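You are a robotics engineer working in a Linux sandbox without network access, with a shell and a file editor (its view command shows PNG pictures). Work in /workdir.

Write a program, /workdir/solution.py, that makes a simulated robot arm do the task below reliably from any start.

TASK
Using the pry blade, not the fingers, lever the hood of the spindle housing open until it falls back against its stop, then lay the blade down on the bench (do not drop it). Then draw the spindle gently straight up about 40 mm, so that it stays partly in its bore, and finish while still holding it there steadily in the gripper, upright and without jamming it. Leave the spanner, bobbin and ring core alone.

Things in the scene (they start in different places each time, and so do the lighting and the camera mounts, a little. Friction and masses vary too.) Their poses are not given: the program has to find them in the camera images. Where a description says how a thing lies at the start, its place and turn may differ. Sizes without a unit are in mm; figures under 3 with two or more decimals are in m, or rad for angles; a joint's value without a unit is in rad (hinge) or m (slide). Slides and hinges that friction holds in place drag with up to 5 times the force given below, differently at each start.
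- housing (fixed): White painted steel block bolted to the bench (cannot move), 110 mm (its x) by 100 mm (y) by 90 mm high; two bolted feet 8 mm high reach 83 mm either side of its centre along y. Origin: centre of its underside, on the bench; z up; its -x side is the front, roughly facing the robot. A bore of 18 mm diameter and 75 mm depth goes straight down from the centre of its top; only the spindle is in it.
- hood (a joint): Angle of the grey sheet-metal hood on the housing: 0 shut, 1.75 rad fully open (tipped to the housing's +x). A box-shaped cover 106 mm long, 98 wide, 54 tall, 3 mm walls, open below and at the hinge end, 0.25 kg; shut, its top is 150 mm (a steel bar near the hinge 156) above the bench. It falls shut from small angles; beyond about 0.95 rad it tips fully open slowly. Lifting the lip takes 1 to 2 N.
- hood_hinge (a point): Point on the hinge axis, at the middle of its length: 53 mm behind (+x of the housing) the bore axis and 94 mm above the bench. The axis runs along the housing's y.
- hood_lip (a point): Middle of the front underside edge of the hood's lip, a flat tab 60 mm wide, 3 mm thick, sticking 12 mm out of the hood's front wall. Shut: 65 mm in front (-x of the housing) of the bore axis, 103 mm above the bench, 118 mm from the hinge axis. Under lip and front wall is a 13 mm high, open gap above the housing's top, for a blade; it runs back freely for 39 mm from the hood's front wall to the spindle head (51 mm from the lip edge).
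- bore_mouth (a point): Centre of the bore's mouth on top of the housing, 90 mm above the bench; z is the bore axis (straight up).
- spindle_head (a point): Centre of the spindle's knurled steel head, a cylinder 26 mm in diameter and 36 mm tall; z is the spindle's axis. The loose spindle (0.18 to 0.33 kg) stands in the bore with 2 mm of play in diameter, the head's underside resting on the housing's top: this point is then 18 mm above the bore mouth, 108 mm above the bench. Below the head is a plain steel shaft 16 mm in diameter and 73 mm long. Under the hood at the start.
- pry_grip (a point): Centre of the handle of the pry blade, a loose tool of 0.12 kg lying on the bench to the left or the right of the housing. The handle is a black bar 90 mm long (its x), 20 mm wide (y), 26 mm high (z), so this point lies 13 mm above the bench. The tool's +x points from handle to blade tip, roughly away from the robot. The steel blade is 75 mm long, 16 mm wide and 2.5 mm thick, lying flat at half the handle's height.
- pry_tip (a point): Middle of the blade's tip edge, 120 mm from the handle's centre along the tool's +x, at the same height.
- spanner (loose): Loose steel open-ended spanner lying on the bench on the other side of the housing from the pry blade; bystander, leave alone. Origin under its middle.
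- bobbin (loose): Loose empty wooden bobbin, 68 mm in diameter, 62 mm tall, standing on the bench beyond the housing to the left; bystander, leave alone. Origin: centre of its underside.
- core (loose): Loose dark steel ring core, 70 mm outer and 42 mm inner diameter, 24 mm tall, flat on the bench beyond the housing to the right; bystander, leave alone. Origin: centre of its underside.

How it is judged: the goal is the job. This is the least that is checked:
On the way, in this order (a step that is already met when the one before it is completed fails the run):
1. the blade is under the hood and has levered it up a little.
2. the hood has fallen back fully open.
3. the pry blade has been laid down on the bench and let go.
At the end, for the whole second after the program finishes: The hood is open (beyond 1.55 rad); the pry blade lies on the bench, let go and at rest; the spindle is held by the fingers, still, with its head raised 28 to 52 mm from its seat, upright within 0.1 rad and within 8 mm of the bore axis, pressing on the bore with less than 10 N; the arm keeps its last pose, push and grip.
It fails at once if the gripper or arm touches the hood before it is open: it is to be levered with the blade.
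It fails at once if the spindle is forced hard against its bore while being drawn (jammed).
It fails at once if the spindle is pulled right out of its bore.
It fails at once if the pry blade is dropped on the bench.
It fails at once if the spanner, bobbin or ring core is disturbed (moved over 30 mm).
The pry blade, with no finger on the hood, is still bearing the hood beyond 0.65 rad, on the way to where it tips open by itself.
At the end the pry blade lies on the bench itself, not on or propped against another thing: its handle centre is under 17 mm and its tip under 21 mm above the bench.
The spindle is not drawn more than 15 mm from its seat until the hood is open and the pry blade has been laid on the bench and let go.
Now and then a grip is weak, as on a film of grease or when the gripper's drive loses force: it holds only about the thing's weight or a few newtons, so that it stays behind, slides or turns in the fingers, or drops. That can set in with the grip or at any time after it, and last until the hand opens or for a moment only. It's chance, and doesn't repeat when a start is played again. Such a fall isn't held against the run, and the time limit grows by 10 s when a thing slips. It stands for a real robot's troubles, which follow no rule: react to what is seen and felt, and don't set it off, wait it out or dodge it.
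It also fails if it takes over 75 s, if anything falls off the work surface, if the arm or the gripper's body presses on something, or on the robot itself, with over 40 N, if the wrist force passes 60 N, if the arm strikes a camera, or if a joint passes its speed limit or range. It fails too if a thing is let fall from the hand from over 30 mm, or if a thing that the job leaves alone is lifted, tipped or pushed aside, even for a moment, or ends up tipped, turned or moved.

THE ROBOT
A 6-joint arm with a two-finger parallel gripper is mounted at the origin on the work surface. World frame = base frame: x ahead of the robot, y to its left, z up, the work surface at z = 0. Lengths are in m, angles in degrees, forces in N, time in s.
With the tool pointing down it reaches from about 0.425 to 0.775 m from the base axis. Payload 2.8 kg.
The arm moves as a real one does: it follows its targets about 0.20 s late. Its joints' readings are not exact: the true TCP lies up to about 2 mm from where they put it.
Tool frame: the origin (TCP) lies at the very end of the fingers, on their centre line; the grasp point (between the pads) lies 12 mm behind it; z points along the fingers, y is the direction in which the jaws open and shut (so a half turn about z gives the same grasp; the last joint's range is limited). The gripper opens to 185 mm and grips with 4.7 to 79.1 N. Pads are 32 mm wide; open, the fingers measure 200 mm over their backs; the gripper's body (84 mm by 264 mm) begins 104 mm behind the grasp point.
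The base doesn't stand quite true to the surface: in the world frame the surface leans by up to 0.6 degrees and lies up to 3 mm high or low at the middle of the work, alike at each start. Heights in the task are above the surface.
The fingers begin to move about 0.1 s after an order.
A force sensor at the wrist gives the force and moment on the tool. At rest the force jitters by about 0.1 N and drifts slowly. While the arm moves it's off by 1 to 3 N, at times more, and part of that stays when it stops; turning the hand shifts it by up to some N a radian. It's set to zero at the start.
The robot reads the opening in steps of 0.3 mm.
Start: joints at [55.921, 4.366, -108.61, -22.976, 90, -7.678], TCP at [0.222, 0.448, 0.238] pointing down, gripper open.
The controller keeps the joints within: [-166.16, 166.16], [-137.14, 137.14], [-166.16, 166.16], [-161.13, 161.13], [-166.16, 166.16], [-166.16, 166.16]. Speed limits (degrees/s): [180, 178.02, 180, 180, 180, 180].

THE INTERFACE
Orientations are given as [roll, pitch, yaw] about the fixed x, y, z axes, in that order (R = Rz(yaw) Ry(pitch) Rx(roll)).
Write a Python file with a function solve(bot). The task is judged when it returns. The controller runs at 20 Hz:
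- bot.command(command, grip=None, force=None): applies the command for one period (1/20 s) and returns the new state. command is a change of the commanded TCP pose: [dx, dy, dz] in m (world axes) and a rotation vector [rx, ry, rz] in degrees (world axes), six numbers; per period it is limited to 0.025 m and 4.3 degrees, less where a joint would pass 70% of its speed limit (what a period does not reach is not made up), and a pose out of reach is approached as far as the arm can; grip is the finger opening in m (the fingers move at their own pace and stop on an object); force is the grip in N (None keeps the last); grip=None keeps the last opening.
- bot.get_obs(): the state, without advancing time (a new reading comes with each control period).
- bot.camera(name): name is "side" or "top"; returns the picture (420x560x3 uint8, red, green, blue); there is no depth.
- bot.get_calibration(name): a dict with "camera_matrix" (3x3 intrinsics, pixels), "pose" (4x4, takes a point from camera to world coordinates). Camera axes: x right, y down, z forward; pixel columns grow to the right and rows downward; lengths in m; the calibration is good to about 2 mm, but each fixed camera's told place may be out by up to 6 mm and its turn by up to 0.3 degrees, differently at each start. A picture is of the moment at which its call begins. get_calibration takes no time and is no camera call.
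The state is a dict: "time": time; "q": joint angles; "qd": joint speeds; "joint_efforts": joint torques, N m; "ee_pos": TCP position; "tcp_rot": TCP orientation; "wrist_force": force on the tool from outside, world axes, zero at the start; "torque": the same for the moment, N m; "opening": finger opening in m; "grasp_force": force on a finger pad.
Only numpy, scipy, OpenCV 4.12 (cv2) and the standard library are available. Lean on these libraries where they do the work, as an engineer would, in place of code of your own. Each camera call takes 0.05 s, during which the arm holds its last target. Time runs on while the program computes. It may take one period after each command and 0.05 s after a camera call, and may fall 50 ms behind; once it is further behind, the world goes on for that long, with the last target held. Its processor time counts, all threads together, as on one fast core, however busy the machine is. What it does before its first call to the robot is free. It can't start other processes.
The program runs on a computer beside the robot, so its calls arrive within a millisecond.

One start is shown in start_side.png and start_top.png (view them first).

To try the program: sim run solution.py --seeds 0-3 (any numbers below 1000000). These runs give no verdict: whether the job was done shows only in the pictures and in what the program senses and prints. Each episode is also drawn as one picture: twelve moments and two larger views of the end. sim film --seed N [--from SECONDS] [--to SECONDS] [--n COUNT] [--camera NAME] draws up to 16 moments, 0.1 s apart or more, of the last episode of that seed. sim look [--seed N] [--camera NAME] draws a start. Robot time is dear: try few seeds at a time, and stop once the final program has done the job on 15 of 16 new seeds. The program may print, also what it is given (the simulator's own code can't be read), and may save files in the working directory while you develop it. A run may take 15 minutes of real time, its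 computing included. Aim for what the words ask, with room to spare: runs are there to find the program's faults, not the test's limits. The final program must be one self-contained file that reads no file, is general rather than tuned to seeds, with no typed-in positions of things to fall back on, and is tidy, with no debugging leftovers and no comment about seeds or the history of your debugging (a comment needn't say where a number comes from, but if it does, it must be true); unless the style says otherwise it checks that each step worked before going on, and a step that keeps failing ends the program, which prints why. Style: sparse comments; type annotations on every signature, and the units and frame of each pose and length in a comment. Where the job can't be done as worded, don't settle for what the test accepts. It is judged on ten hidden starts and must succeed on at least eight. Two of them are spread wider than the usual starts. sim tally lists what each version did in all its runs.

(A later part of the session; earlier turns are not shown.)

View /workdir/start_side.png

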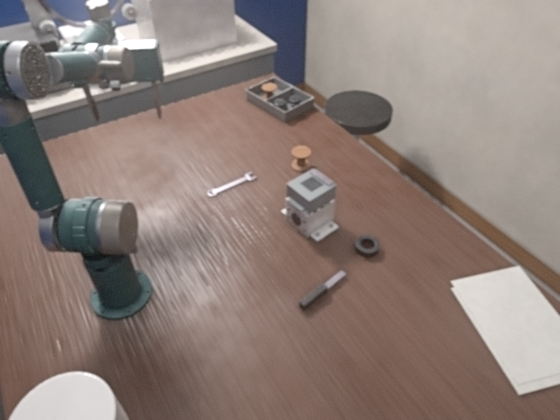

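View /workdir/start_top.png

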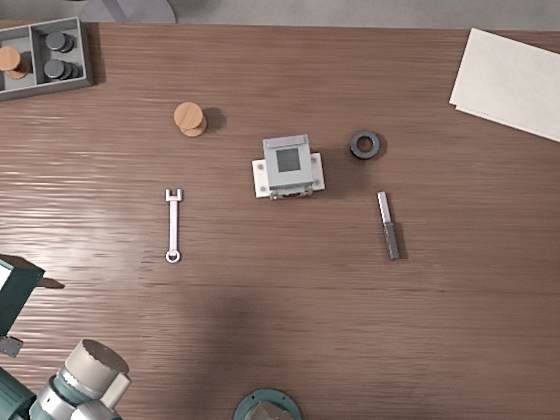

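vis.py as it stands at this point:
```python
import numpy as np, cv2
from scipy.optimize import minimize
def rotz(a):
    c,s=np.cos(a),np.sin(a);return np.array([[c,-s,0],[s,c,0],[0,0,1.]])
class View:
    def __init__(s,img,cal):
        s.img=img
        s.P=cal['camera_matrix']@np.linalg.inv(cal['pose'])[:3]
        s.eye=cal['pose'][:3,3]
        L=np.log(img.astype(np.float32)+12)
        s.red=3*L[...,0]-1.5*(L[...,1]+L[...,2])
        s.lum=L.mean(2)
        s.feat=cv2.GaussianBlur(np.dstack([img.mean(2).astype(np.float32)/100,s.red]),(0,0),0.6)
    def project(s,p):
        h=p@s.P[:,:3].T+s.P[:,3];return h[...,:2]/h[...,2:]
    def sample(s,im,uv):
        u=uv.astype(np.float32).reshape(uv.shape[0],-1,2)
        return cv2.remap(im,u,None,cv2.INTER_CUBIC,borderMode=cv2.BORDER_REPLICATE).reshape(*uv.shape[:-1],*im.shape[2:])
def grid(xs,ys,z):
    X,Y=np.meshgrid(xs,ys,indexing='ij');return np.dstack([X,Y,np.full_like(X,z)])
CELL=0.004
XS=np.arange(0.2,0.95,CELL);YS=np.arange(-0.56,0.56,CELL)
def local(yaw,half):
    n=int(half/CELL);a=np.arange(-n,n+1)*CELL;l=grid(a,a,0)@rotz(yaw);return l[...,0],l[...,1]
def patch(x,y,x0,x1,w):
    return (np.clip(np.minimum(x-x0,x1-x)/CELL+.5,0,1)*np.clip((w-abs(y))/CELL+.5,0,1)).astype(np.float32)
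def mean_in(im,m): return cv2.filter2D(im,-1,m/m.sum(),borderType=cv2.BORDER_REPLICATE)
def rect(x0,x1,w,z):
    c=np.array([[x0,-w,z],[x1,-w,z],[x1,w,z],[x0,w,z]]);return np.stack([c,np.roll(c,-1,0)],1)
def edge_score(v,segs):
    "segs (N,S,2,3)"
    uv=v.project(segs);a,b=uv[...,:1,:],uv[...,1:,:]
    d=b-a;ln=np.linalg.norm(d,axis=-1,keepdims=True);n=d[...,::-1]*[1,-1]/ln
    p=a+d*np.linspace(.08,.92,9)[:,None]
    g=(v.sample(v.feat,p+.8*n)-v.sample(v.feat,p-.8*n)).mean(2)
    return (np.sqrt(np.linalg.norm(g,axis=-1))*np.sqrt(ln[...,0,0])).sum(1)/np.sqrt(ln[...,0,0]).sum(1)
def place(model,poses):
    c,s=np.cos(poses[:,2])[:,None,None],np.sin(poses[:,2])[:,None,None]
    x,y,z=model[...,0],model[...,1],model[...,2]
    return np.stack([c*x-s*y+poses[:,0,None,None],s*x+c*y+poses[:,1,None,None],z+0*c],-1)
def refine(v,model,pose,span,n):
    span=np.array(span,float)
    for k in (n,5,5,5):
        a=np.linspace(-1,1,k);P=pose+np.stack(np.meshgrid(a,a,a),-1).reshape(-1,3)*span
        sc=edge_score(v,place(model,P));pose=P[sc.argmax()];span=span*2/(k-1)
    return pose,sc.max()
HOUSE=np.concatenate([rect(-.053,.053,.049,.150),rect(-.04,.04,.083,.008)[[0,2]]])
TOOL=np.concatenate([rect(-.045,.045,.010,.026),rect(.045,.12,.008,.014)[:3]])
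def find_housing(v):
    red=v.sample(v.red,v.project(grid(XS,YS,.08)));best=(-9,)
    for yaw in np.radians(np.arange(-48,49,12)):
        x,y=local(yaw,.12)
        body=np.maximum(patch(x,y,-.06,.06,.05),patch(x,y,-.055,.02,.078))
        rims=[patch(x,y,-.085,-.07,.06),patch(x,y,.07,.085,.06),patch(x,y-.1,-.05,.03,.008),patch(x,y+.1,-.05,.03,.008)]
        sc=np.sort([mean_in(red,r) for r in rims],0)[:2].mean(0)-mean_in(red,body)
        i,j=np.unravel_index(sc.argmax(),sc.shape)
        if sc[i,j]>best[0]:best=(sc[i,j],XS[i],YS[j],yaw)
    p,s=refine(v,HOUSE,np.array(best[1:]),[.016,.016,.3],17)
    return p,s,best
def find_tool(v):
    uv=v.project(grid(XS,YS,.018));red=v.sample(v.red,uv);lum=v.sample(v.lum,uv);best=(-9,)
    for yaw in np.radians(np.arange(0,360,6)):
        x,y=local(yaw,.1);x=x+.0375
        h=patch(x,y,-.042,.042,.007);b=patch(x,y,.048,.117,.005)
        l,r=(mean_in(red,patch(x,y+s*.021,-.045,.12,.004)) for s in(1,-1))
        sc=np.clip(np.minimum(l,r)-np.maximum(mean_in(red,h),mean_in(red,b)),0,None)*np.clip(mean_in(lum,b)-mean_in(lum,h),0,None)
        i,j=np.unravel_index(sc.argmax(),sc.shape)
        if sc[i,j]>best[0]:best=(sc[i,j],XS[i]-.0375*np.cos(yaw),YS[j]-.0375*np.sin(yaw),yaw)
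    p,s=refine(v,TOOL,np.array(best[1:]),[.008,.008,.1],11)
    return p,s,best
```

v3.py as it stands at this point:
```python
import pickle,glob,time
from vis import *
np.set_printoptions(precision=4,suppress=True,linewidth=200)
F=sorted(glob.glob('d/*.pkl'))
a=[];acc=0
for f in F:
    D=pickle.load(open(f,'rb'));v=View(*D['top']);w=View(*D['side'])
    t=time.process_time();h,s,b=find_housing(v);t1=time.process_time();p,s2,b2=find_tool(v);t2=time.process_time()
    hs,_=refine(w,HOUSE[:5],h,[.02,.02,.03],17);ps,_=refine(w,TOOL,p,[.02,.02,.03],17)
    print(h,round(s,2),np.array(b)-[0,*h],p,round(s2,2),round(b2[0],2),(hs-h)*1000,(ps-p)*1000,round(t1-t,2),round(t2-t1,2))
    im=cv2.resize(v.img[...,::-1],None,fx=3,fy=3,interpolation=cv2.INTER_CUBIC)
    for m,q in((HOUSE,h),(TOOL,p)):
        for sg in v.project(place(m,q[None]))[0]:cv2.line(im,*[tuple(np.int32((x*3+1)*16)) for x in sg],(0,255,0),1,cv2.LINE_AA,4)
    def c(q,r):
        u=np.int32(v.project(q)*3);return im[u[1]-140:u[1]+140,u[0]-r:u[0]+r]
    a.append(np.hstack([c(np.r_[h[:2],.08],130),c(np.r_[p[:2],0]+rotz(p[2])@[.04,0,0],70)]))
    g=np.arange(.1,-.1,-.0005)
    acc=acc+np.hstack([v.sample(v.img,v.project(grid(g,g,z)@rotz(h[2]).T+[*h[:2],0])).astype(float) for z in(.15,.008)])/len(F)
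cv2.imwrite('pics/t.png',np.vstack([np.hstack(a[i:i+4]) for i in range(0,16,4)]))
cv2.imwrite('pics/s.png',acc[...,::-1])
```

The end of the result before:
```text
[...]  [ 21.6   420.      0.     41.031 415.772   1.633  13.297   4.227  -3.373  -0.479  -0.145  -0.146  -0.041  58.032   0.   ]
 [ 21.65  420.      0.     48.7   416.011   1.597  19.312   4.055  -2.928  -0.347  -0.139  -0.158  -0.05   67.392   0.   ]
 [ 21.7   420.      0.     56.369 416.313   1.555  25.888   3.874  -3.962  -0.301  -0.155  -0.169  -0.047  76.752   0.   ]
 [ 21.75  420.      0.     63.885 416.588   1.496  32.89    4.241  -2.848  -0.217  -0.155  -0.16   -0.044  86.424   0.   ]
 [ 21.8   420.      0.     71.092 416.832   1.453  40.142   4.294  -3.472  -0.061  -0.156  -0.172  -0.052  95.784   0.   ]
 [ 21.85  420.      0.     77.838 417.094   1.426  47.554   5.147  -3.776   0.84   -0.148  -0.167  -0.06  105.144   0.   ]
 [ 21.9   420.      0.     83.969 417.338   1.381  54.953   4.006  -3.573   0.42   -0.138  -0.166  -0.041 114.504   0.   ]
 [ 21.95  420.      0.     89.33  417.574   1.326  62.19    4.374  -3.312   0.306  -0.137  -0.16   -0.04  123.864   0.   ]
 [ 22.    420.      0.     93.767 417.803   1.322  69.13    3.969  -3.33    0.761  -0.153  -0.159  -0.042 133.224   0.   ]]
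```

```bash
cd /workdir; sim look --seed 100 --camera top; time (for s in $(seq 101 180); do sim look --seed $s --camera top >/dev/null; done); ls pics | head -5; python3 -c "
import cv2,glob;print(cv2.imread(sorted(glob.glob('pics/look*'))[0]).shape)"
```

```text
picture: /workdir/pics/look_1.png
film_17_0.png
look_1.png
look_10.png
look_11.png
look_12.png
(420, 560, 3)

real	3m18.188s
user	0m3.033s
sys	0m1.360s
```

```bash
cd /workdir; mkdir -p looks; mv pics/look_* looks/; python3 - <<'E'
import re
s=open('vis.py').read()
i=s.index('def find_housing')
s=s[:i]+'''
def turned_plan(v,yaw,z):
    a=np.arange(-.62,.62,CELL)
    return grid(a,a,z)@rotz(yaw).T+[.5,0,0]
def boxmean(im,x0,x1,y0,y1):
    m=cv2.blur(im,(round((y1-y0)/CELL),round((x1-x0)/CELL)))
    return np.roll(m,(-round((x0+x1)/2/CELL),-round((y0+y1)/2/CELL)),(0,1))
def search(v,z,yaws,score):
    best=(-9,)
    a=np.arange(-.6,.6,CELL);g=grid(a,a,0)
    for yaw in yaws:
        H=v.P@np.array([[np.cos(yaw),-np.sin(yaw),.5],[np.sin(yaw),np.cos(yaw),0],[0,0,z],[0,0,1]])@np.array([[0,CELL,-.6],[CELL,0,-.6],[0,0,1]])
        red,lum=(cv2.warpPerspective(i,H,(300,300),flags=cv2.INTER_LINEAR|cv2.WARP_INVERSE_MAP,borderMode=cv2.BORDER_REPLICATE) for i in(v.red,v.lum))
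        sc=score(red,lum)
        b=rotz(yaw).T@[-.5,0,0];r2=(a[:,None]-b[0])**2+(a[None]-b[1])**2
        sc[(r2<.28**2)|(r2>.82**2)]=-9
        i,j=np.unravel_index(sc.argmax(),sc.shape)
        if sc[i,j]>best[0]:best=(sc[i,j],*(rotz(yaw)@[a[i],a[j],0]+[.5,0,0])[:2],yaw)
    return best
def find_housing(v):
    def sc(red,lum):
        rims=[boxmean(red,*b) for b in((-.088,-.072,-.06,.06),(.072,.088,-.06,.06),(-.05,.03,.092,.108),(-.05,.03,-.108,-.092))]
        return np.min(rims,0)-(boxmean(red,-.06,.06,-.05,.05)+boxmean(red,-.055,.02,-.078,.078))/2
    best=search(v,.08,np.radians(np.arange(-48,49,12)),sc)
    p,s=refine(v,HOUSE,np.array(best[1:]),[.016,.016,.3],15)
    return p,s,best
def find_tool(v):
    def sc(red,lum):
        h=(-.042,.042,-.006,.006);b=(.05,.118,-.006,.006)
        side=np.minimum(boxmean(red,-.045,.12,.018,.03),boxmean(red,-.045,.12,-.03,-.018))
        return np.clip(side-np.maximum(boxmean(red,*h),boxmean(red,*b)),0,None)*np.clip(boxmean(lum,*b)-boxmean(lum,*h),0,None)
    best=search(v,.018,np.radians(np.arange(-180,180,6)),sc)
    p,s=refine(v,TOOL,np.array(best[1:]),[.010,.008,.12],11)
    return p,s,best
'''
open('vis.py','w').write(s)
E
cat > v4.py <<'E'
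import pickle,glob,time
from vis import *
from scipy.spatial.transform import Rotation as R
np.set_printoptions(precision=3,suppress=True,linewidth=200)
C=[pickle.load(open(f,'rb'))['top'][1] for f in glob.glob('d/*.pkl')]
T=np.eye(4);T[:3,3]=np.mean([c['pose'][:3,3] for c in C],0);T[:3,:3]=R.from_matrix([c['pose'][:3,:3] for c in C]).mean().as_matrix()
cal=dict(camera_matrix=C[0]['camera_matrix'],pose=T)
rows=[];a=[]
for k in range(1,82):
    v=View(cv2.imread(f'looks/look_{k}.png')[...,::-1],cal)
    t=time.process_time();h,s,b=find_housing(v);p,s2,b2=find_tool(v);t=time.process_time()-t
    cs=(rect(-.065,.055,.05,0)[:,0]@rotz(h[2]).T+[*h[:2],0]-[*p[:2],0])@rotz(p[2])
    e=np.concatenate([np.linspace(cs[i],cs[(i+1)%4],30) for i in range(4)])
    cl=np.hypot(np.clip(abs(e[:,0]-.012)-.042,0,None),np.clip(abs(e[:,1])-.132,0,None)).min()
    rows.append([99+k,*h,s,b[0],*p,s2,b2[0],cl,abs(e[:,1]).min(),t])
    im=v.img[...,::-1].copy()
    for m,q in((HOUSE,h),(TOOL,p)):
        for sg in v.project(place(m,q[None]))[0]:cv2.line(im,*[tuple(np.int32(x*16)) for x in sg],(0,255,0),1,cv2.LINE_AA,4)
    a.append(im[60:330,90:470])
rows=np.array(rows);o=np.argsort(rows[:,11]+rows[:,12]*.01);print(rows[o][:24]);print(rows.min(0));print(rows.max(0))
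cv2.imwrite('pics/t.png',np.vstack([np.hstack([a[j] for j in o[i:i+4]]) for i in range(0,16,4)]))
E
python3 v4.py
```

View /workdir/pics/t.png

```text
[[139.      0.529  -0.041  -0.295   0.665   0.788   0.413  -0.151   0.114   0.771   0.324   0.      0.029   0.405]
 [112.      0.538  -0.048  -0.317   0.678   0.989   0.473  -0.189   0.311   0.836   0.491   0.      0.041   0.385]
 [135.      0.529   0.002   0.306   0.762   0.642   0.489  -0.151  -0.203   0.749   0.375   0.      0.083   0.304]
 [122.      0.541   0.023  -0.156   0.656   0.635   0.561  -0.142   0.311   0.743   0.346   0.      0.093   0.433]
 [179.      0.547  -0.032  -0.247   0.756   0.808   0.476  -0.174  -0.29    0.768   0.529   0.      0.103   0.392]
 [150.      0.56    0.13   -0.118   0.688   0.693   0.433   0.271   0.416   0.857   0.338   0.      0.104   0.401]
 [173.      0.511   0.075  -0.021   0.697   0.773   0.427   0.235   0.497   0.794   0.375   0.      0.105   0.379]
 [169.      0.569  -0.047   0.129   0.724   0.707   0.527  -0.243   0.353   0.746   0.571   0.      0.108   0.366]
 [131.      0.601  -0.06   -0.22    0.743   0.702   0.555   0.113   0.003   0.818   0.285   0.      0.11    0.339]
 [101.      0.646  -0.031   0.038   0.651   0.71    0.557   0.142  -0.006   0.75    0.396   0.      0.12    0.392]
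 [172.      0.521  -0.002  -0.107   0.687   1.041   0.426   0.183   0.251   0.826   0.41    0.001   0.133   0.331]
 [115.      0.53   -0.039   0.199   0.709   0.974   0.568   0.168  -0.314   0.797   0.423   0.006   0.138   0.322]
 [136.      0.611  -0.018  -0.07    0.652   0.779   0.522  -0.204  -0.224   0.753   0.437   0.01    0.142   0.327]
 [125.      0.08    0.359  -0.537   0.356   0.613  -0.08    0.482   0.086   0.597   0.562   0.014   0.058   0.413]
 [103.      0.555  -0.117   0.226   0.724   0.752   0.434  -0.252   0.188   0.791   0.266   0.024   0.057   0.429]
 [157.      0.607   0.09   -0.215   0.732   1.075   0.51    0.314   0.099   0.765   0.589   0.033   0.165   0.317]
 [176.      0.654   0.042   0.193   0.809   0.808   0.542  -0.115   0.419   0.824   0.442   0.038   0.037   0.476]
 [119.      0.663  -0.023  -0.221   0.593   0.843   0.472   0.13    0.335   0.822   0.648   0.039   0.13    0.415]
 [156.      0.499  -0.101  -0.199   0.809   0.899   0.465   0.144  -0.329   0.881   0.454   0.045   0.164   0.326]
 [104.      0.621   0.049  -0.22    0.686   0.803   0.444   0.23    0.122   0.836   0.491   0.052   0.133   0.563]
 [153.      0.314   0.588  -0.112   0.349   0.788   0.342   0.349  -0.093   0.824   0.398   0.052   0.184   0.655]
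 [178.      0.55   -0.005   0.161   0.759   0.773   0.405  -0.24   -0.093   0.799   0.422   0.054   0.182   0.387]
 [128.      0.514   0.096  -0.038   0.695   0.74    0.453  -0.153   0.281   0.802   0.429   0.059   0.158   0.368]
 [107.      0.541  -0.094   0.145   0.797   1.012   0.462   0.148  -0.377   0.817   0.62    0.06    0.125   0.421]]
[100.     -0.349  -0.117  -0.961   0.209   0.502  -0.292  -0.36   -3.073   0.155   0.235   0.      0.      0.304]
[180.      0.666   0.66    1.095   0.809   1.18    0.572   0.585   0.796   0.926   0.668   0.841   0.829   0.655]
```

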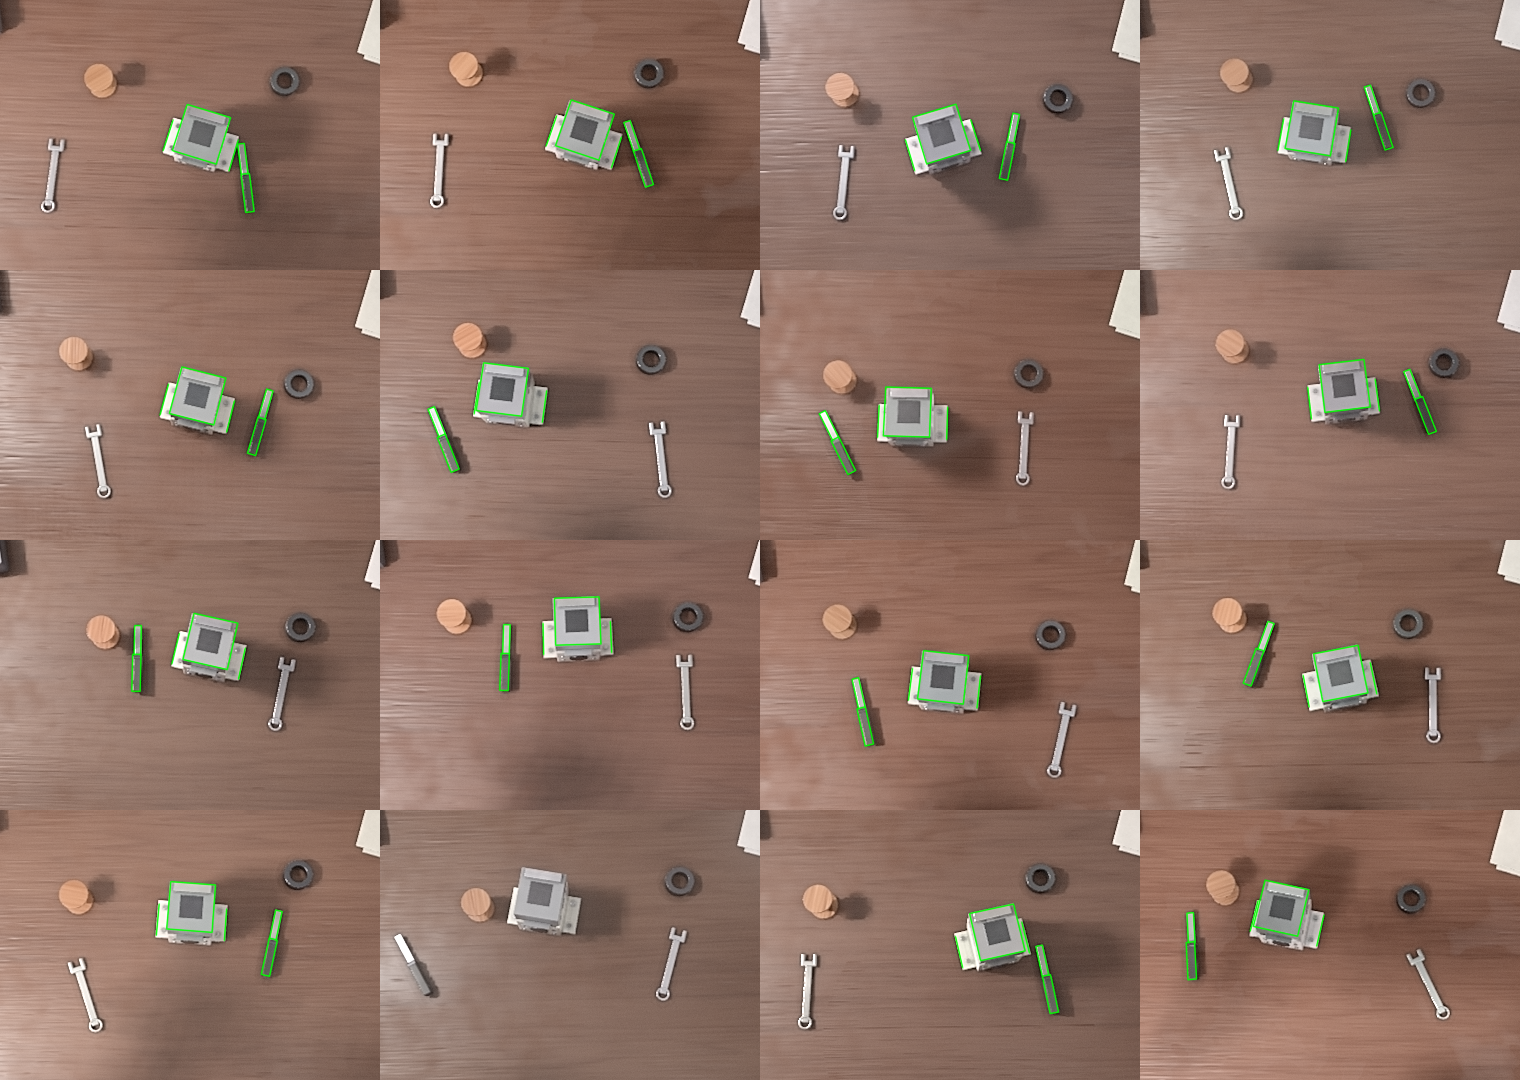

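```bash
cd /workdir; cat > solution.py <<'E'
"""Lever the spindle housing's hood open with the pry blade, then draw the spindle.

Units: m, rad, N, N m, s. Frames:
  world    the robot's base frame, z up, bench at z = 0
  housing  origin under the bore on the bench, -x the front, z up
  tool     origin under the handle's centre on the bench, +x towards the tip, z up
A flat pose is [x, y, yaw] in the world. A hand pose is [x, y, z, yaw, lean]: the TCP
in the world, pointing down, jaws square to the heading `yaw`, tilted by `lean` about it.
"""
from collections.abc import Callable
from typing import Any

import cv2
import numpy as np
from scipy.spatial.transform import Rotation

Array = np.ndarray
cv2.setNumThreads(1)

PERIOD = 0.05
CELL = 0.004  # m per cell of the plan view used for searching

# Housing frame, m.
HINGE = np.array([0.053, 0.0, 0.094])
WALL_EDGE = np.array([-0.050, 0.0, 0.103])  # inner lower edge of the hood's front wall
GAP_HEIGHT = 0.0965
TIP_OUTSIDE, TIP_INSIDE = -0.082, -0.032  # x of the blade tip before and after insertion
HEAD_TOP = 0.126
HEAD_WIDTH = 0.026
DRAW_HEIGHT = 0.041

# Tool frame, m.
TIP_X = 0.120
BLADE_HEIGHT = 0.013
HANDLE_WIDTH = 0.020
GRIP_X = 0.015
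GRIP_HEIGHT = 0.005

# World heights of the TCP, m.
CARRY_HEIGHT = GAP_HEIGHT - BLADE_HEIGHT + GRIP_HEIGHT
TRAVEL_HEIGHT = 0.20

# Hood angles, rad.
LEVER_ANGLE = 1.25
STOP_ANGLE = 1.75


class StepFailed(Exception):
    """A step did not work, but may on another try."""


class Abort(Exception):
    """The job cannot go on."""


# ---------------------------------------------------------------- geometry

def about_z(yaw: float) -> Array:
    c, s = np.cos(yaw), np.sin(yaw)
    return np.array([[c, -s, 0.0], [s, c, 0.0], [0.0, 0.0, 1.0]])


def to_world(flat: Array, points: Array) -> Array:
    """Points (m) from the frame of a flat pose into the world."""
    return np.asarray(points) @ about_z(flat[2]).T + [flat[0], flat[1], 0.0]


def to_local(flat: Array, points: Array) -> Array:
    """World points (m) into the frame of a flat pose."""
    return (np.asarray(points) - [flat[0], flat[1], 0.0]) @ about_z(flat[2])


def hand_at(flat: Array, point: Array, lean: float = 0.0) -> Array:
    """Hand pose at a point (m) of a flat pose's frame, heading along its x."""
    return np.array([*to_world(flat, point), flat[2], lean])


def hand_rotation(hand: Array) -> Rotation:
    return Rotation.from_euler("xyz", [np.pi + hand[4], 0.0, hand[3]])


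def swing(points: Array, angle: float) -> Array:
    """Where points of the shut hood (housing frame, m) lie at a hood angle."""
    return (points - HINGE) @ Rotation.from_rotvec([0.0, angle, 0.0]).as_matrix().T + HINGE


def lattice(*axes: Array) -> Array:
    return np.stack(np.meshgrid(*axes, indexing="ij"), -1).reshape(-1, len(axes))


def outline(x0: float, x1: float, half_width: float, z: float) -> Array:
    """Edges (right, far, left, near) of a level rectangle, as pairs of points in m."""
    corners = np.array([[x0, -half_width, z], [x1, -half_width, z],
                        [x1, half_width, z], [x0, half_width, z]])
    return np.stack([corners, np.roll(corners, -1, 0)], 1)


HOOD_TOP = outline(-0.053, 0.053, 0.049, 0.150)
HOOD_PANEL = outline(-0.024, 0.024, 0.024, 0.150)
HOUSING_EDGES = np.concatenate([HOOD_TOP, outline(-0.04, 0.04, 0.083, 0.008)[[0, 2]]])
TOOL_EDGES = np.concatenate([outline(-0.045, 0.045, 0.010, 0.026),
                             outline(0.045, TIP_X, 0.008, 0.014)[:3]])
HOOD_POINTS = np.concatenate([
    lattice(np.linspace(-0.053, 0.053, 12), np.linspace(-0.049, 0.049, 11), [0.10, 0.125, 0.15]),
    lattice([0.03, 0.05], np.linspace(-0.04, 0.04, 9), [0.156]),
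    lattice([-0.065], np.linspace(-0.03, 0.03, 7), [0.106])])


def body_clearance(hand: Array, points: Array) -> float:
    """Distance (m) from the gripper's body to the nearest of some world points."""
    local = hand_rotation(hand).inv().apply(points - hand[:3])
    outside = np.abs(local - [0.0, 0.0, -0.166]) - [0.042, 0.132, 0.05]
    return float(np.linalg.norm(np.clip(outside, 0.0, None), axis=1).min())


# ---------------------------------------------------------------- vision

class View:
    """One picture, as brightness and redness: the bench is reddish, the parts are not."""

    def __init__(self, bot: Any, name: str) -> None:
        image = bot.camera(name).astype(np.float32)
        calibration = bot.get_calibration(name)
        pose = np.asarray(calibration["pose"])
        self.projection = calibration["camera_matrix"] @ np.linalg.inv(pose)[:3]
        self.eye = pose[:3, 3]
        log = cv2.log(image + 12.0)
        self.redness = cv2.transform(log, np.array([[3.0, -1.5, -1.5]]))
        self.brightness = cv2.transform(log, np.full((1, 3), 1 / 3))
        grey = cv2.transform(image, np.full((1, 3), 1 / 300))
        self.features = cv2.GaussianBlur(cv2.merge([grey, self.redness]), (0, 0), 0.6)

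    def project(self, points: Array) -> Array:
        """Pixels of world points (m)."""
        rays = points @ self.projection[:, :3].T + self.projection[:, 3]
        return rays[..., :2] / rays[..., 2:]

    def sample(self, image: Array, pixels: Array) -> Array:
        where = pixels.astype(np.float32).reshape(len(pixels), -1, 2)
        values = cv2.remap(image, where, None, cv2.INTER_CUBIC, borderMode=cv2.BORDER_REPLICATE)
        return values.reshape(*pixels.shape[:-1], *image.shape[2:])

    def edge_support(self, edges: Array) -> Array:
        """Contrast across the edges of each candidate; edges are (candidate, edge, end, xyz)."""
        pixels = self.project(edges)
        start, along = pixels[..., :1, :], pixels[..., 1:, :] - pixels[..., :1, :]
        length = np.linalg.norm(along, axis=-1, keepdims=True) + 1e-6
        across = 0.8 * along[..., ::-1] * [1, -1] / length
        spots = start + along * np.linspace(0.08, 0.92, 9)[:, None]
        step = self.sample(self.features, spots + across) - self.sample(self.features, spots - across)
        weight = np.sqrt(length[..., 0, 0])
        return (np.sqrt(np.linalg.norm(step.mean(2), axis=-1)) * weight).sum(1) / weight.sum(1)

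    def fit(self, model: Array, flat: Array, span: Array) -> tuple[Array, float]:
        """The flat pose within +-span of a guess whose model edges fit best, and its support."""
        for count in (13, 5, 5, 5):
            poses = flat + lattice(*[np.linspace(-1, 1, count)] * 3) * span
            x, y, yaw = poses.T[:, :, None, None]
            level = (model[..., 0] + 1j * model[..., 1]) * np.exp(1j * yaw) + x + 1j * y
            height = np.broadcast_to(model[..., 2], level.shape)
            support = self.edge_support(np.stack([level.real, level.imag, height], -1))
            flat, span = poses[support.argmax()], span * 2 / (count - 1)
        return flat, float(support.max())

    def search(self, height: float, yaws: Array, nearest: float,
               score: Callable[[Array, Array], Array]) -> list[Array]:
        """The best distinct flat poses for a template scored on plan views at a height (m)."""
        axis = np.arange(-0.5, 0.5, CELL)
        cells = np.array([[0, CELL, axis[0]], [CELL, 0, axis[0]], [0, 0, 1]])
        peaks = []
        for yaw in yaws:
            plane = about_z(yaw)
            plane[:, 2] = [0.5, 0.0, height]
            warp = self.projection @ np.vstack([plane, [0, 0, 1]]) @ cells
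            scores = score(*(cv2.warpPerspective(image, warp, (len(axis),) * 2,
                                                 flags=cv2.INTER_LINEAR | cv2.WARP_INVERSE_MAP)
                             for image in (self.redness, self.brightness)))
            spot = (axis[:, None] + 1j * axis) * np.exp(1j * yaw) + 0.5
            reachable = (spot.real > nearest) & (abs(spot) < 0.8) & (abs(spot.imag) < 0.45)
            best = np.where(reachable, scores, -np.inf).argmax()
            peaks.append((scores.flat[best], spot.flat[best].real, spot.flat[best].imag, yaw))
        found: list[Array] = []
        for _, *flat in sorted(peaks, reverse=True):
            if all(np.hypot(*(flat - other)[:2]) > 0.05 for other in found):
                found.append(np.array(flat))
        return found[:2]


def box_mean(plan: Array, x0: float, x1: float, y0: float, y1: float) -> Array:
    """For each cell of a plan view, the mean over a box (m) placed relative to it."""
    mean = cv2.blur(plan, (round((y1 - y0) / CELL), round((x1 - x0) / CELL)))
    return np.roll(mean, (-round((x0 + x1) / 2 / CELL), -round((y0 + y1) / 2 / CELL)), (0, 1))


def find_housing(view: View) -> Array:
    """Flat pose of the housing, its hood shut."""
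    def score(redness: Array, _: Array) -> Array:
        around = [box_mean(redness, *box) for box in (
            (-0.088, -0.072, -0.06, 0.06), (0.072, 0.088, -0.06, 0.06),
            (-0.05, 0.03, 0.092, 0.108), (-0.05, 0.03, -0.108, -0.092))]
        block = box_mean(redness, -0.06, 0.06, -0.05, 0.05)
        feet = box_mean(redness, -0.055, 0.02, -0.078, 0.078)
        return np.min(around, 0) - (block + feet) / 2

    guesses = view.search(0.08, np.radians(np.arange(-48, 49, 12)), 0.35, score)
    fits = [view.fit(HOUSING_EDGES, guess, np.array([0.016, 0.016, 0.25])) for guess in guesses]
    flat, support = max(fits, key=lambda fit: fit[1])
    if support < 0.45:
        raise Abort("the housing cannot be seen")
    return flat


def find_tool(view: View) -> Array:
    """Flat pose of the pry blade: a colourless bar, dark at the handle and bright at the tip."""
    def score(redness: Array, brightness: Array) -> Array:
        handle, blade = (-0.042, 0.042, -0.006, 0.006), (0.05, 0.118, -0.006, 0.006)
        beside = np.minimum(box_mean(redness, -0.045, 0.12, 0.018, 0.03),
                            box_mean(redness, -0.045, 0.12, -0.03, -0.018))
        bar = beside - np.maximum(box_mean(redness, *handle), box_mean(redness, *blade))
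        shine = box_mean(brightness, *blade) - box_mean(brightness, *handle)
        return np.clip(bar, 0, None) * np.clip(shine, 0, None)

    for guess in view.search(0.018, np.radians(np.arange(-180, 180, 6)), 0.24, score):
        flat, support = view.fit(TOOL_EDGES, guess, np.array([0.010, 0.010, 0.12]))
        if support > 0.55:
            return flat
    raise StepFailed("the pry blade cannot be seen on the bench")


def hood_angle(view: View, housing: Array) -> float:
    """The hood's angle, from the edges of those of its faces that the camera sees."""
    front = np.array([[-0.053, -0.049, 0.15], [-0.053, 0.049, 0.15],
                      [-0.053, 0.049, 0.103], [-0.053, -0.049, 0.103]])
    front = np.stack([front, np.roll(front, -1, 0)], 1)
    angles = np.arange(0.0, STOP_ANGLE + 0.1, 0.025)
    eye = to_local(housing, view.eye)
    support = []
    for angle in angles:
        top_seen = swing(eye, -angle)[2] > 0.25
        model = np.concatenate([HOOD_TOP[[0, 2, 3]], HOOD_PANEL]) if top_seen else front
        support.append(view.edge_support(to_world(housing, swing(model, angle))[None])[0])
    return float(angles[np.argmax(support)])


def find_resting_place(view: View, housing: Array, tool: Array) -> Array:
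    """Flat pose of a bare patch of bench where the tool can be laid by an upright hand."""
    redness = np.clip(view.redness * 100 + 60, 0, 255).astype(np.uint8)
    clutter = (cv2.absdiff(cv2.medianBlur(redness, 3), cv2.medianBlur(redness, 71)) > 22).astype(np.float32)
    tool_corners = to_world(tool, lattice([-0.055, 0.13], [-0.02, 0.02], [0.0, 0.026]))
    cv2.fillConvexPoly(clutter, cv2.convexHull(view.project(tool_corners).astype(np.int32)), 0.0)
    footprint = lattice(np.arange(-0.07, 0.15, CELL), np.arange(-0.05, 0.051, CELL), [0.01])
    hood = to_world(housing, np.concatenate([HOOD_POINTS, swing(HOOD_POINTS, STOP_ANGLE)]))
    side = np.sign(to_local(housing, [tool[0], tool[1], 0.0])[1])
    options = []
    for radius, turn in lattice([0.42, 0.45], np.arange(0.3, 0.9, 0.05)):
        bearing = np.arctan2(housing[1], housing[0]) + side * turn
        flat = np.array([radius * np.cos(bearing), radius * np.sin(bearing), bearing])
        covered = view.sample(clutter, view.project(to_world(flat, footprint))[None]).mean()
        cramped = max(0.0, 0.035 - body_clearance(hand_at(flat, [GRIP_X, 0.0, GRIP_HEIGHT]), hood))
        options.append((30 * covered + 300 * cramped + turn, flat))
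    return min(options, key=lambda option: option[0])[1]


# ---------------------------------------------------------------- arm

class Arm:
    """Moves the hand along smooth paths and reads the load on it."""

    def __init__(self, bot: Any) -> None:
        self.bot = bot
        self.state = bot.get_obs()
        self.target = np.array([*self.state["ee_pos"], np.radians(self.state["tcp_rot"][2]), 0.0])
        self.rotation = Rotation.from_euler("xyz", self.state["tcp_rot"], degrees=True)
        self.opening = float(self.state["opening"])
        self.force = 20.0
        self.zero = np.zeros(6)

    @property
    def position(self) -> Array:
        """Measured TCP position, world, m."""
        return np.asarray(self.state["ee_pos"])

    @property
    def load(self) -> Array:
        """Force (N) and moment (N m) since the last tare; x is the heading, z is up."""
        wrench = np.concatenate([self.state["wrist_force"], self.state["torque"]]) - self.zero
        return (wrench.reshape(2, 3) @ about_z(self.target[3])).ravel()

    def step(self, hand: Array) -> None:
        rotation = hand_rotation(hand)
        turn = (rotation * self.rotation.inv()).as_rotvec(degrees=True)
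        self.state = self.bot.command([*(hand - self.target)[:3], *turn], self.opening, self.force)
        self.target, self.rotation = np.array(hand), rotation

    def hold(self, seconds: float) -> Array:
        """Keeps the target; returns the mean load."""
        loads = []
        for _ in range(round(seconds / PERIOD)):
            self.step(self.target)
            loads.append(self.load)
        return np.mean(loads, 0)

    def tare(self) -> None:
        self.zero += (self.hold(0.15).reshape(2, 3) @ about_z(self.target[3]).T).ravel()

    def follow(self, path: Callable[[float], Array], seconds: float, ramp: float = 0.5,
               stop: Callable[[], bool] | None = None) -> bool:
        """Runs along path(0..1), speeding up and slowing down over `ramp` of the time each.

        Returns False, with the target put back where the hand is, if `stop` fires.
        """
        count = max(2, int(np.ceil(seconds / PERIOD)))
        phase = (np.arange(count) + 0.5) / count
        speed = np.sin(np.pi / 2 * np.clip(np.minimum(phase, 1 - phase) / ramp, 0, 1))
        shares = np.cumsum(speed) / speed.sum()
        for share in [*shares, *[1.0] * (4 if stop else 0)]:
            self.step(path(share))
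            if stop and stop():
                self.step(np.array([*self.position, *self.target[3:]]))
                return False
        return True

    def move(self, hand: Array, speed: float = 0.18, stop: Callable[[], bool] | None = None) -> bool:
        """Straight move at a mean speed in m/s."""
        start, change = self.target, hand - self.target
        seconds = max(np.linalg.norm(change[:3]) / speed, abs(change[3:]).max() / 0.9)
        return self.follow(lambda share: start + share * change, max(seconds, 0.35),
                           0.5 if speed > 0.05 else 0.1, stop)

    def shift(self, offset: Array, speed: float = 0.18, stop: Callable[[], bool] | None = None) -> bool:
        """Straight move by an offset (m); x is the heading, z is up."""
        return self.move(self.target + [*about_z(self.target[3]) @ offset, 0.0, 0.0], speed, stop)

    def rise_to(self, height: float) -> None:
        if height > self.target[2] + 0.001:
            self.shift([0.0, 0.0, height - self.target[2]])

    def sweep(self, hand: Array) -> None:
        """Free move that curves around the base."""
        start, end = (np.array([np.hypot(p[0], p[1]), np.arctan2(p[1], p[0]), *p[2:]])
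                      for p in (self.target, hand))

        def path(share: float) -> Array:
            radius, bearing, *rest = start + share * (end - start)
            return np.array([radius * np.cos(bearing), radius * np.sin(bearing), *rest])

        change = abs(end - start)
        self.follow(path, max(0.5, np.linalg.norm(hand[:3] - self.target[:3]) / 0.27,
                              change[[1, 3, 4]].max() / 0.85, abs((end - start)[[1, 3]] @ [1, -1]) / 1.1))

    def grip(self, opening: float, force: float, speed: float = 0.2) -> float:
        """Drives the fingers at up to `speed` (m/s) until they stop; returns the opening (m)."""
        self.force = force
        self.opening = float(self.state["opening"])
        readings: list[float] = []
        while len(readings) < 6 or (np.ptp(readings[-4:]) > 0.0004 and len(readings) < 80):
            self.opening += float(np.clip(opening - self.opening, -speed * PERIOD, speed * PERIOD))
            self.step(self.target)
            readings.append(self.state["opening"])
        self.opening = opening
        return readings[-1]

    def touching(self, limit: float) -> Callable[[], bool]:
        """A stop condition: the force has changed by more than `limit` N since the tare."""
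        return lambda: bool(np.linalg.norm(self.load[:3]) > limit)


# ---------------------------------------------------------------- the pry blade

def plan_grasp(tool: Array, housing: Array) -> tuple[Array, bool]:
    """A hand pose on the handle whose body clears the hood, and whether it suits levering."""
    hood = to_world(housing, HOOD_POINTS)
    upright = hand_at(tool, [GRIP_X, 0.0, GRIP_HEIGHT])
    if body_clearance(upright, hood) > 0.022:
        return upright, True
    away = np.sign(to_local(tool, [housing[0], housing[1], 0.0])[1])
    options = [hand_at(tool, [x, 0.0, GRIP_HEIGHT + 0.018 * lean], away * lean)
               for lean in (0.0, 0.12, 0.24, 0.35) for x in (GRIP_X, -0.005, -0.025)]
    hand = max(options, key=lambda option: min(body_clearance(option, hood), 0.022))
    if body_clearance(hand, hood) < 0.008:
        raise Abort("the pry blade lies too close to the hood to be gripped")
    return hand, False


def holds_tool(arm: Arm) -> bool:
    return abs(arm.state["opening"] - HANDLE_WIDTH - 0.003) < 0.008


def pick_tool(arm: Arm, grasp: Array) -> None:
    arm.opening = 0.06
    arm.sweep(np.array([*grasp[:2], TRAVEL_HEIGHT, *grasp[3:]]))
    arm.move(grasp + [0.0, 0.0, 0.035, 0.0, 0.0])
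    arm.hold(0.25)
    arm.tare()
    if not arm.move(grasp, 0.035, arm.touching(6.0)):
        arm.shift([0.0, 0.0, 0.002])
        if arm.target[2] > grasp[2] + 0.008:
            raise StepFailed("the fingers met something above the handle")
    arm.grip(0.0, 15.0, 0.08)
    arm.grip(0.0, 60.0)
    if not holds_tool(arm):
        raise StepFailed("the fingers missed the handle")
    arm.shift([0.0, 0.0, CARRY_HEIGHT - GRIP_HEIGHT], 0.1)
    arm.hold(0.15)
    if not holds_tool(arm):
        raise StepFailed("the pry blade stayed behind")


def back_away(arm: Arm, housing: Array) -> None:
    """Draws the tool straight back until its tip is in front of the hood's lip."""
    reach = to_local(housing, arm.target[:3])[0] + TIP_X - GRIP_X - TIP_OUTSIDE
    spare = np.hypot(*arm.target[:2]) - 0.27
    if min(reach, spare) > 0.002:
        arm.move(arm.target - min(reach, spare) * np.array([np.cos(housing[2]), np.sin(housing[2]), 0, 0, 0]))


def lever_pose(housing: Array, angle: float) -> Array:
    """Hand pose at which the level blade carries the hood's front wall at a hood angle."""
    tip = swing(WALL_EDGE, angle) + [TIP_INSIDE - WALL_EDGE[0], 0.0, -0.00125]
    return hand_at(housing, tip - [TIP_X - GRIP_X, 0.0, BLADE_HEIGHT - GRIP_HEIGHT])


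def lever_hood(arm: Arm, housing: Array) -> None:
    outside, inside = (hand_at(housing, [x - TIP_X + GRIP_X, 0.0, CARRY_HEIGHT])
                       for x in (TIP_OUTSIDE, TIP_INSIDE))
    back_away(arm, housing)
    arm.move(outside, 0.2)
    arm.hold(0.4)
    if not holds_tool(arm):
        raise StepFailed("the pry blade slipped out on the way")
    arm.tare()
    if not arm.move(inside, 0.022, arm.touching(5.0)):
        raise StepFailed("the blade did not enter the gap")
    arm.move(lever_pose(housing, 0.0), 0.03)
    stages = np.linspace(0.0, LEVER_ANGLE, 5)
    for low, high in zip(stages, stages[1:]):
        if not arm.follow(lambda share: lever_pose(housing, low + share * (high - low)),
                          0.8, 0.3, arm.touching(12.0)):
            raise StepFailed("the blade caught while levering")
        angle = hood_angle(View(arm.bot, "top"), housing)
        print("lever", high, angle)


def wait_for_hood(arm: Arm, housing: Array) -> None:
    """Watches the hood until it rests against its stop."""
    for _ in range(20):
        angle = hood_angle(View(arm.bot, "top"), housing)
        print("wait", angle)
        if angle > STOP_ANGLE - 0.1:
            return
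        if angle < 0.5:
            break
        arm.hold(0.25)
    raise StepFailed("the hood did not fall open")


def lay_tool(arm: Arm, rest: Array, grasp: Array) -> None:
    """Sets the tool down at a flat pose; a light grip lets it settle flat if it has turned."""
    place = hand_at(rest, [GRIP_X, 0.0, grasp[2]], grasp[4])
    arm.sweep(np.array([*place[:2], arm.target[2], *place[3:]]))
    arm.force = 7.0
    arm.hold(0.2)
    arm.tare()
    for _ in range(8):
        if arm.move(place + [0.0, 0.0, 0.016, 0.0, 0.0], 0.1, lambda: arm.load[2] > 6.0):
            break
        place[:3] -= about_z(place[3]) @ [0.012, 0.0, 0.0]
        arm.shift([-0.012, 0.0, 0.0], 0.04)
    else:
        raise Abort("the pry blade cannot be lowered to the bench")
    arm.hold(0.15)
    if arm.move(place - [0.0, 0.0, 0.010, 0.0, 0.0], 0.012, lambda: arm.load[2] > 4.0):
        raise Abort("no bench was felt under the pry blade")
    print("laid", arm.position, grasp)
    arm.grip(0.05, 7.0, 0.08)


def look_for_tool(arm: Arm, housing: Array, rest: Array) -> Array:
    """Swings the open hand out of the top camera's way and finds the tool again."""
    arm.opening = 0.06
    arm.rise_to(TRAVEL_HEIGHT + 0.03)
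    bearing = -0.95 * np.sign(rest[1] - housing[1])
    arm.sweep(np.array([0.45 * np.cos(bearing), 0.45 * np.sin(bearing), arm.target[2], bearing, 0.0]))
    arm.hold(0.2)
    return find_tool(View(arm.bot, "top"))


def open_hood(arm: Arm, housing: Array, tool: Array, rest: Array) -> None:
    """Ends with the hood open and the tool let go on the bench."""
    for attempt in range(5):
        grasp = arm.target
        try:
            if attempt:
                tool = look_for_tool(arm, housing, rest)
            grasp, fit_to_lever = plan_grasp(tool, housing)
            pick_tool(arm, grasp)
            if fit_to_lever:
                lever_hood(arm, housing)
                back_away(arm, housing)
                wait_for_hood(arm, housing)
                lay_tool(arm, rest, grasp)
                return
            print("Moving the pry blade clear of the hood first.")
        except StepFailed as failure:
            print(f"Trying again: {failure}.")
        if holds_tool(arm):
            back_away(arm, housing)
            lay_tool(arm, rest, grasp)
    raise Abort("the hood could not be levered open")


# ---------------------------------------------------------------- the spindle

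SENSOR_ARM = 0.26  # m from the wrist sensor down to the pads


def side_force(load: Array) -> Array:
    """Level force on the pads (N; x is the heading), from the moment, which is the quieter signal."""
    return np.array([-load[4], load[3]]) / SENSOR_ARM


def centre_on_head(arm: Arm) -> None:
    """Closes lightly on the head and gives way sideways until both pads bear equally."""
    arm.hold(0.25)
    arm.tare()
    arm.grip(0.0, 6.0, 0.04)
    for _ in range(8):
        push = side_force(arm.hold(0.1))[1]
        excess = arm.state["opening"] - HEAD_WIDTH
        print("centre", push, excess, arm.load)
        if excess < -0.004:
            raise StepFailed("the fingers missed the spindle's head")
        if abs(push) < 1.5 and excess < 0.002:
            return
        arm.shift([0.0, np.sign(push) * (max(excess, 0.0) / 2 + 0.0006), 0.0], 0.02)
        arm.hold(0.3)
    raise StepFailed("the fingers did not centre on the spindle's head")


def draw_spindle(arm: Arm, housing: Array) -> None:
    arm.opening = 0.06
    arm.rise_to(0.165)
    arm.sweep(np.array([housing[0], housing[1], 0.165, -0.7, 0.0]))
    arm.hold(0.25)
    arm.tare()
    if not arm.shift([0.0, 0.0, HEAD_TOP - 0.022 - 0.165], 0.045, arm.touching(6.0)):
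        raise StepFailed("the fingers met something above the spindle")
    centre_on_head(arm)
    arm.grip(0.06, 10.0)
    arm.move(arm.target + [0.0, 0.0, 0.0, np.pi / 2, 0.0])
    centre_on_head(arm)
    arm.grip(0.0, 30.0)
    print("spindle", arm.position, housing, arm.load)
    View(arm.bot, "side"); View(arm.bot, "top")
    arm.shift([0.0, 0.0, DRAW_HEIGHT], 0.015, arm.touching(15))
    print("end", arm.hold(0.5), arm.position)
    View(arm.bot, "side"); View(arm.bot, "top")


def solve(bot: Any) -> None:
    arm = Arm(bot)
    try:
        view = View(bot, "top")
        housing, tool = find_housing(view), find_tool(view)
        rest = find_resting_place(view, housing, tool)
        print(housing, tool, rest)
        open_hood(arm, housing, tool, rest)
        draw_spindle(arm, housing)
    except (Abort, StepFailed) as failure:
        print(f"Stopped: {failure}.")
E
cat > wrap.py <<'E'

import pickle as _pk, time as _t, builtins as _b
np.set_printoptions(precision=4,suppress=True,linewidth=200)
_solve=solve
class _Rec:
    def __init__(s,bot): s.b=bot;s.log=[];s.ims=[];s.p=bot.get_obs()['ee_pos'].copy();s.msgs=[]
    def get_obs(s): return s.b.get_obs()
    def get_calibration(s,n): return s.b.get_calibration(n)
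    def camera(s,n):
        t=s.b.get_obs()['time'];im=s.b.camera(n);s.ims.append((t,n,im));return im
    def command(s,c,grip=None,force=None):
        if FAULT: c,grip,force=FAULT(s,c,grip,force)
        o=s.b.command(c,grip,force);s.p=s.p+c[:3]
        s.log.append([o['time'],*s.p*1000,*o['ee_pos']*1000,*o['wrist_force'],*o['torque'],o['opening']*1000,o['grasp_force'],o['tcp_rot'][2],o['q'][2]]);return o
FAULT=None
def solve(bot):
    r=_Rec(bot)
    def pr(*a): _b.print(f"[{bot.get_obs()['time']:.1f}]",*a);r.msgs.append((bot.get_obs()['time'],a))
    globals()['print']=pr
    cal={n:bot.get_calibration(n) for n in('top','side')}
    try:_solve(r)
    finally:
        for n in('top','side'):r.camera(n)
        name=f"{cal['top']['pose'][0,3]*1e6%1e4:04.0f}"
        _pk.dump(dict(log=np.array(r.log),ims=r.ims,cal=cal,msgs=r.msgs),open(f'/workdir/rec/{name}.pkl','wb'));_b.print('rec',name)
E
mkdir -p rec; cat > go.sh <<'E'
cat solution.py wrap.py $2 > dev.py; sim run dev.py --seeds $1
E
sh go.sh 0
```

```text
seed 0: ran (53.13 s, 0.33 s of it while the program computed)
  peaks (forces smoothed over 0.04 s; joint_speed as a share of its limit): {'wrist_N': 18.79, 'joint_speed': 0.44}
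  printed:
    [0.2] [ 0.5307  0.0223 -0.298 ] [ 0.5154  0.2598 -0.3467] [0.3855 0.2321 0.542 ]
    [6.6] Trying again: the pry blade stayed behind.
    [23.8] lever 0.3125 0.30000000000000004
    [24.9] lever 0.625 0.6000000000000001
    [25.9] lever 0.9375 0.925
    [27.0] lever 1.25 1.5250000000000001
    [27.8] wait 1.75
    [32.5] laid [0.3995 0.2409 0.0084] [ 0.5282  0.2561  0.005  -0.3542  0.    ]
    [39.3] centre -12.046217601422564 0.0008319999999999994 [ -3.3261 -11.7356  13.5779  -3.1276   0.8363  -0.0297]
    [40.0] centre -10.605865218295135 -0.00010399999999999993 [ -3.1795 -10.3846  14.5396  -2.7613   0.7891  -0.0213]
    [40.8] centre -8.20151062990493 -0.00010399999999999993 [-2.9895 -7.8308 14.8186 -2.1337  0.756  -0.0045]
    [41.5] centre -5.063288235965883 -0.00010399999999999993 [-2.3919 -4.8019 13.8228 -1.3078  0.6177  0.0088]
    [42.3] centre -3.3084111036695174 -0.00010399999999999993 [-2.0658 -3.0281 14.045  -0.8661  0.5457  0.0005]
    [43.0] centre 0.1967471681254753 -0.00010399999999999993 [ 0.6953  0.3552 10.5962  0.0412 -0.1098  0.007 ]
    [47.0] centre 4.873270011424226 -0.00010399999999999993 [-1.9069  4.6948  3.567   1.2706  0.5135  0.0019]
    [47.8] centre 1.3833660027980472 -0.00010399999999999993 [-0.9389  1.3281  0.887   0.3275  0.2241  0.0036]
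    [48.1] spindle [0.5282 0.0205 0.1047] [ 0.5307  0.0223 -0.298 ] [ 0.5927  1.9249  1.9839  0.4991 -0.1258  0.0138]
    [51.6] end [ 0.0358  0.0297 -2.3897 -0.0016  0.0049  0.0007] [0.5283 0.0205 0.1457]
    rec 6392
seed 0 drawn, picture: /workdir/pics/film_18_0.png
1 run
```

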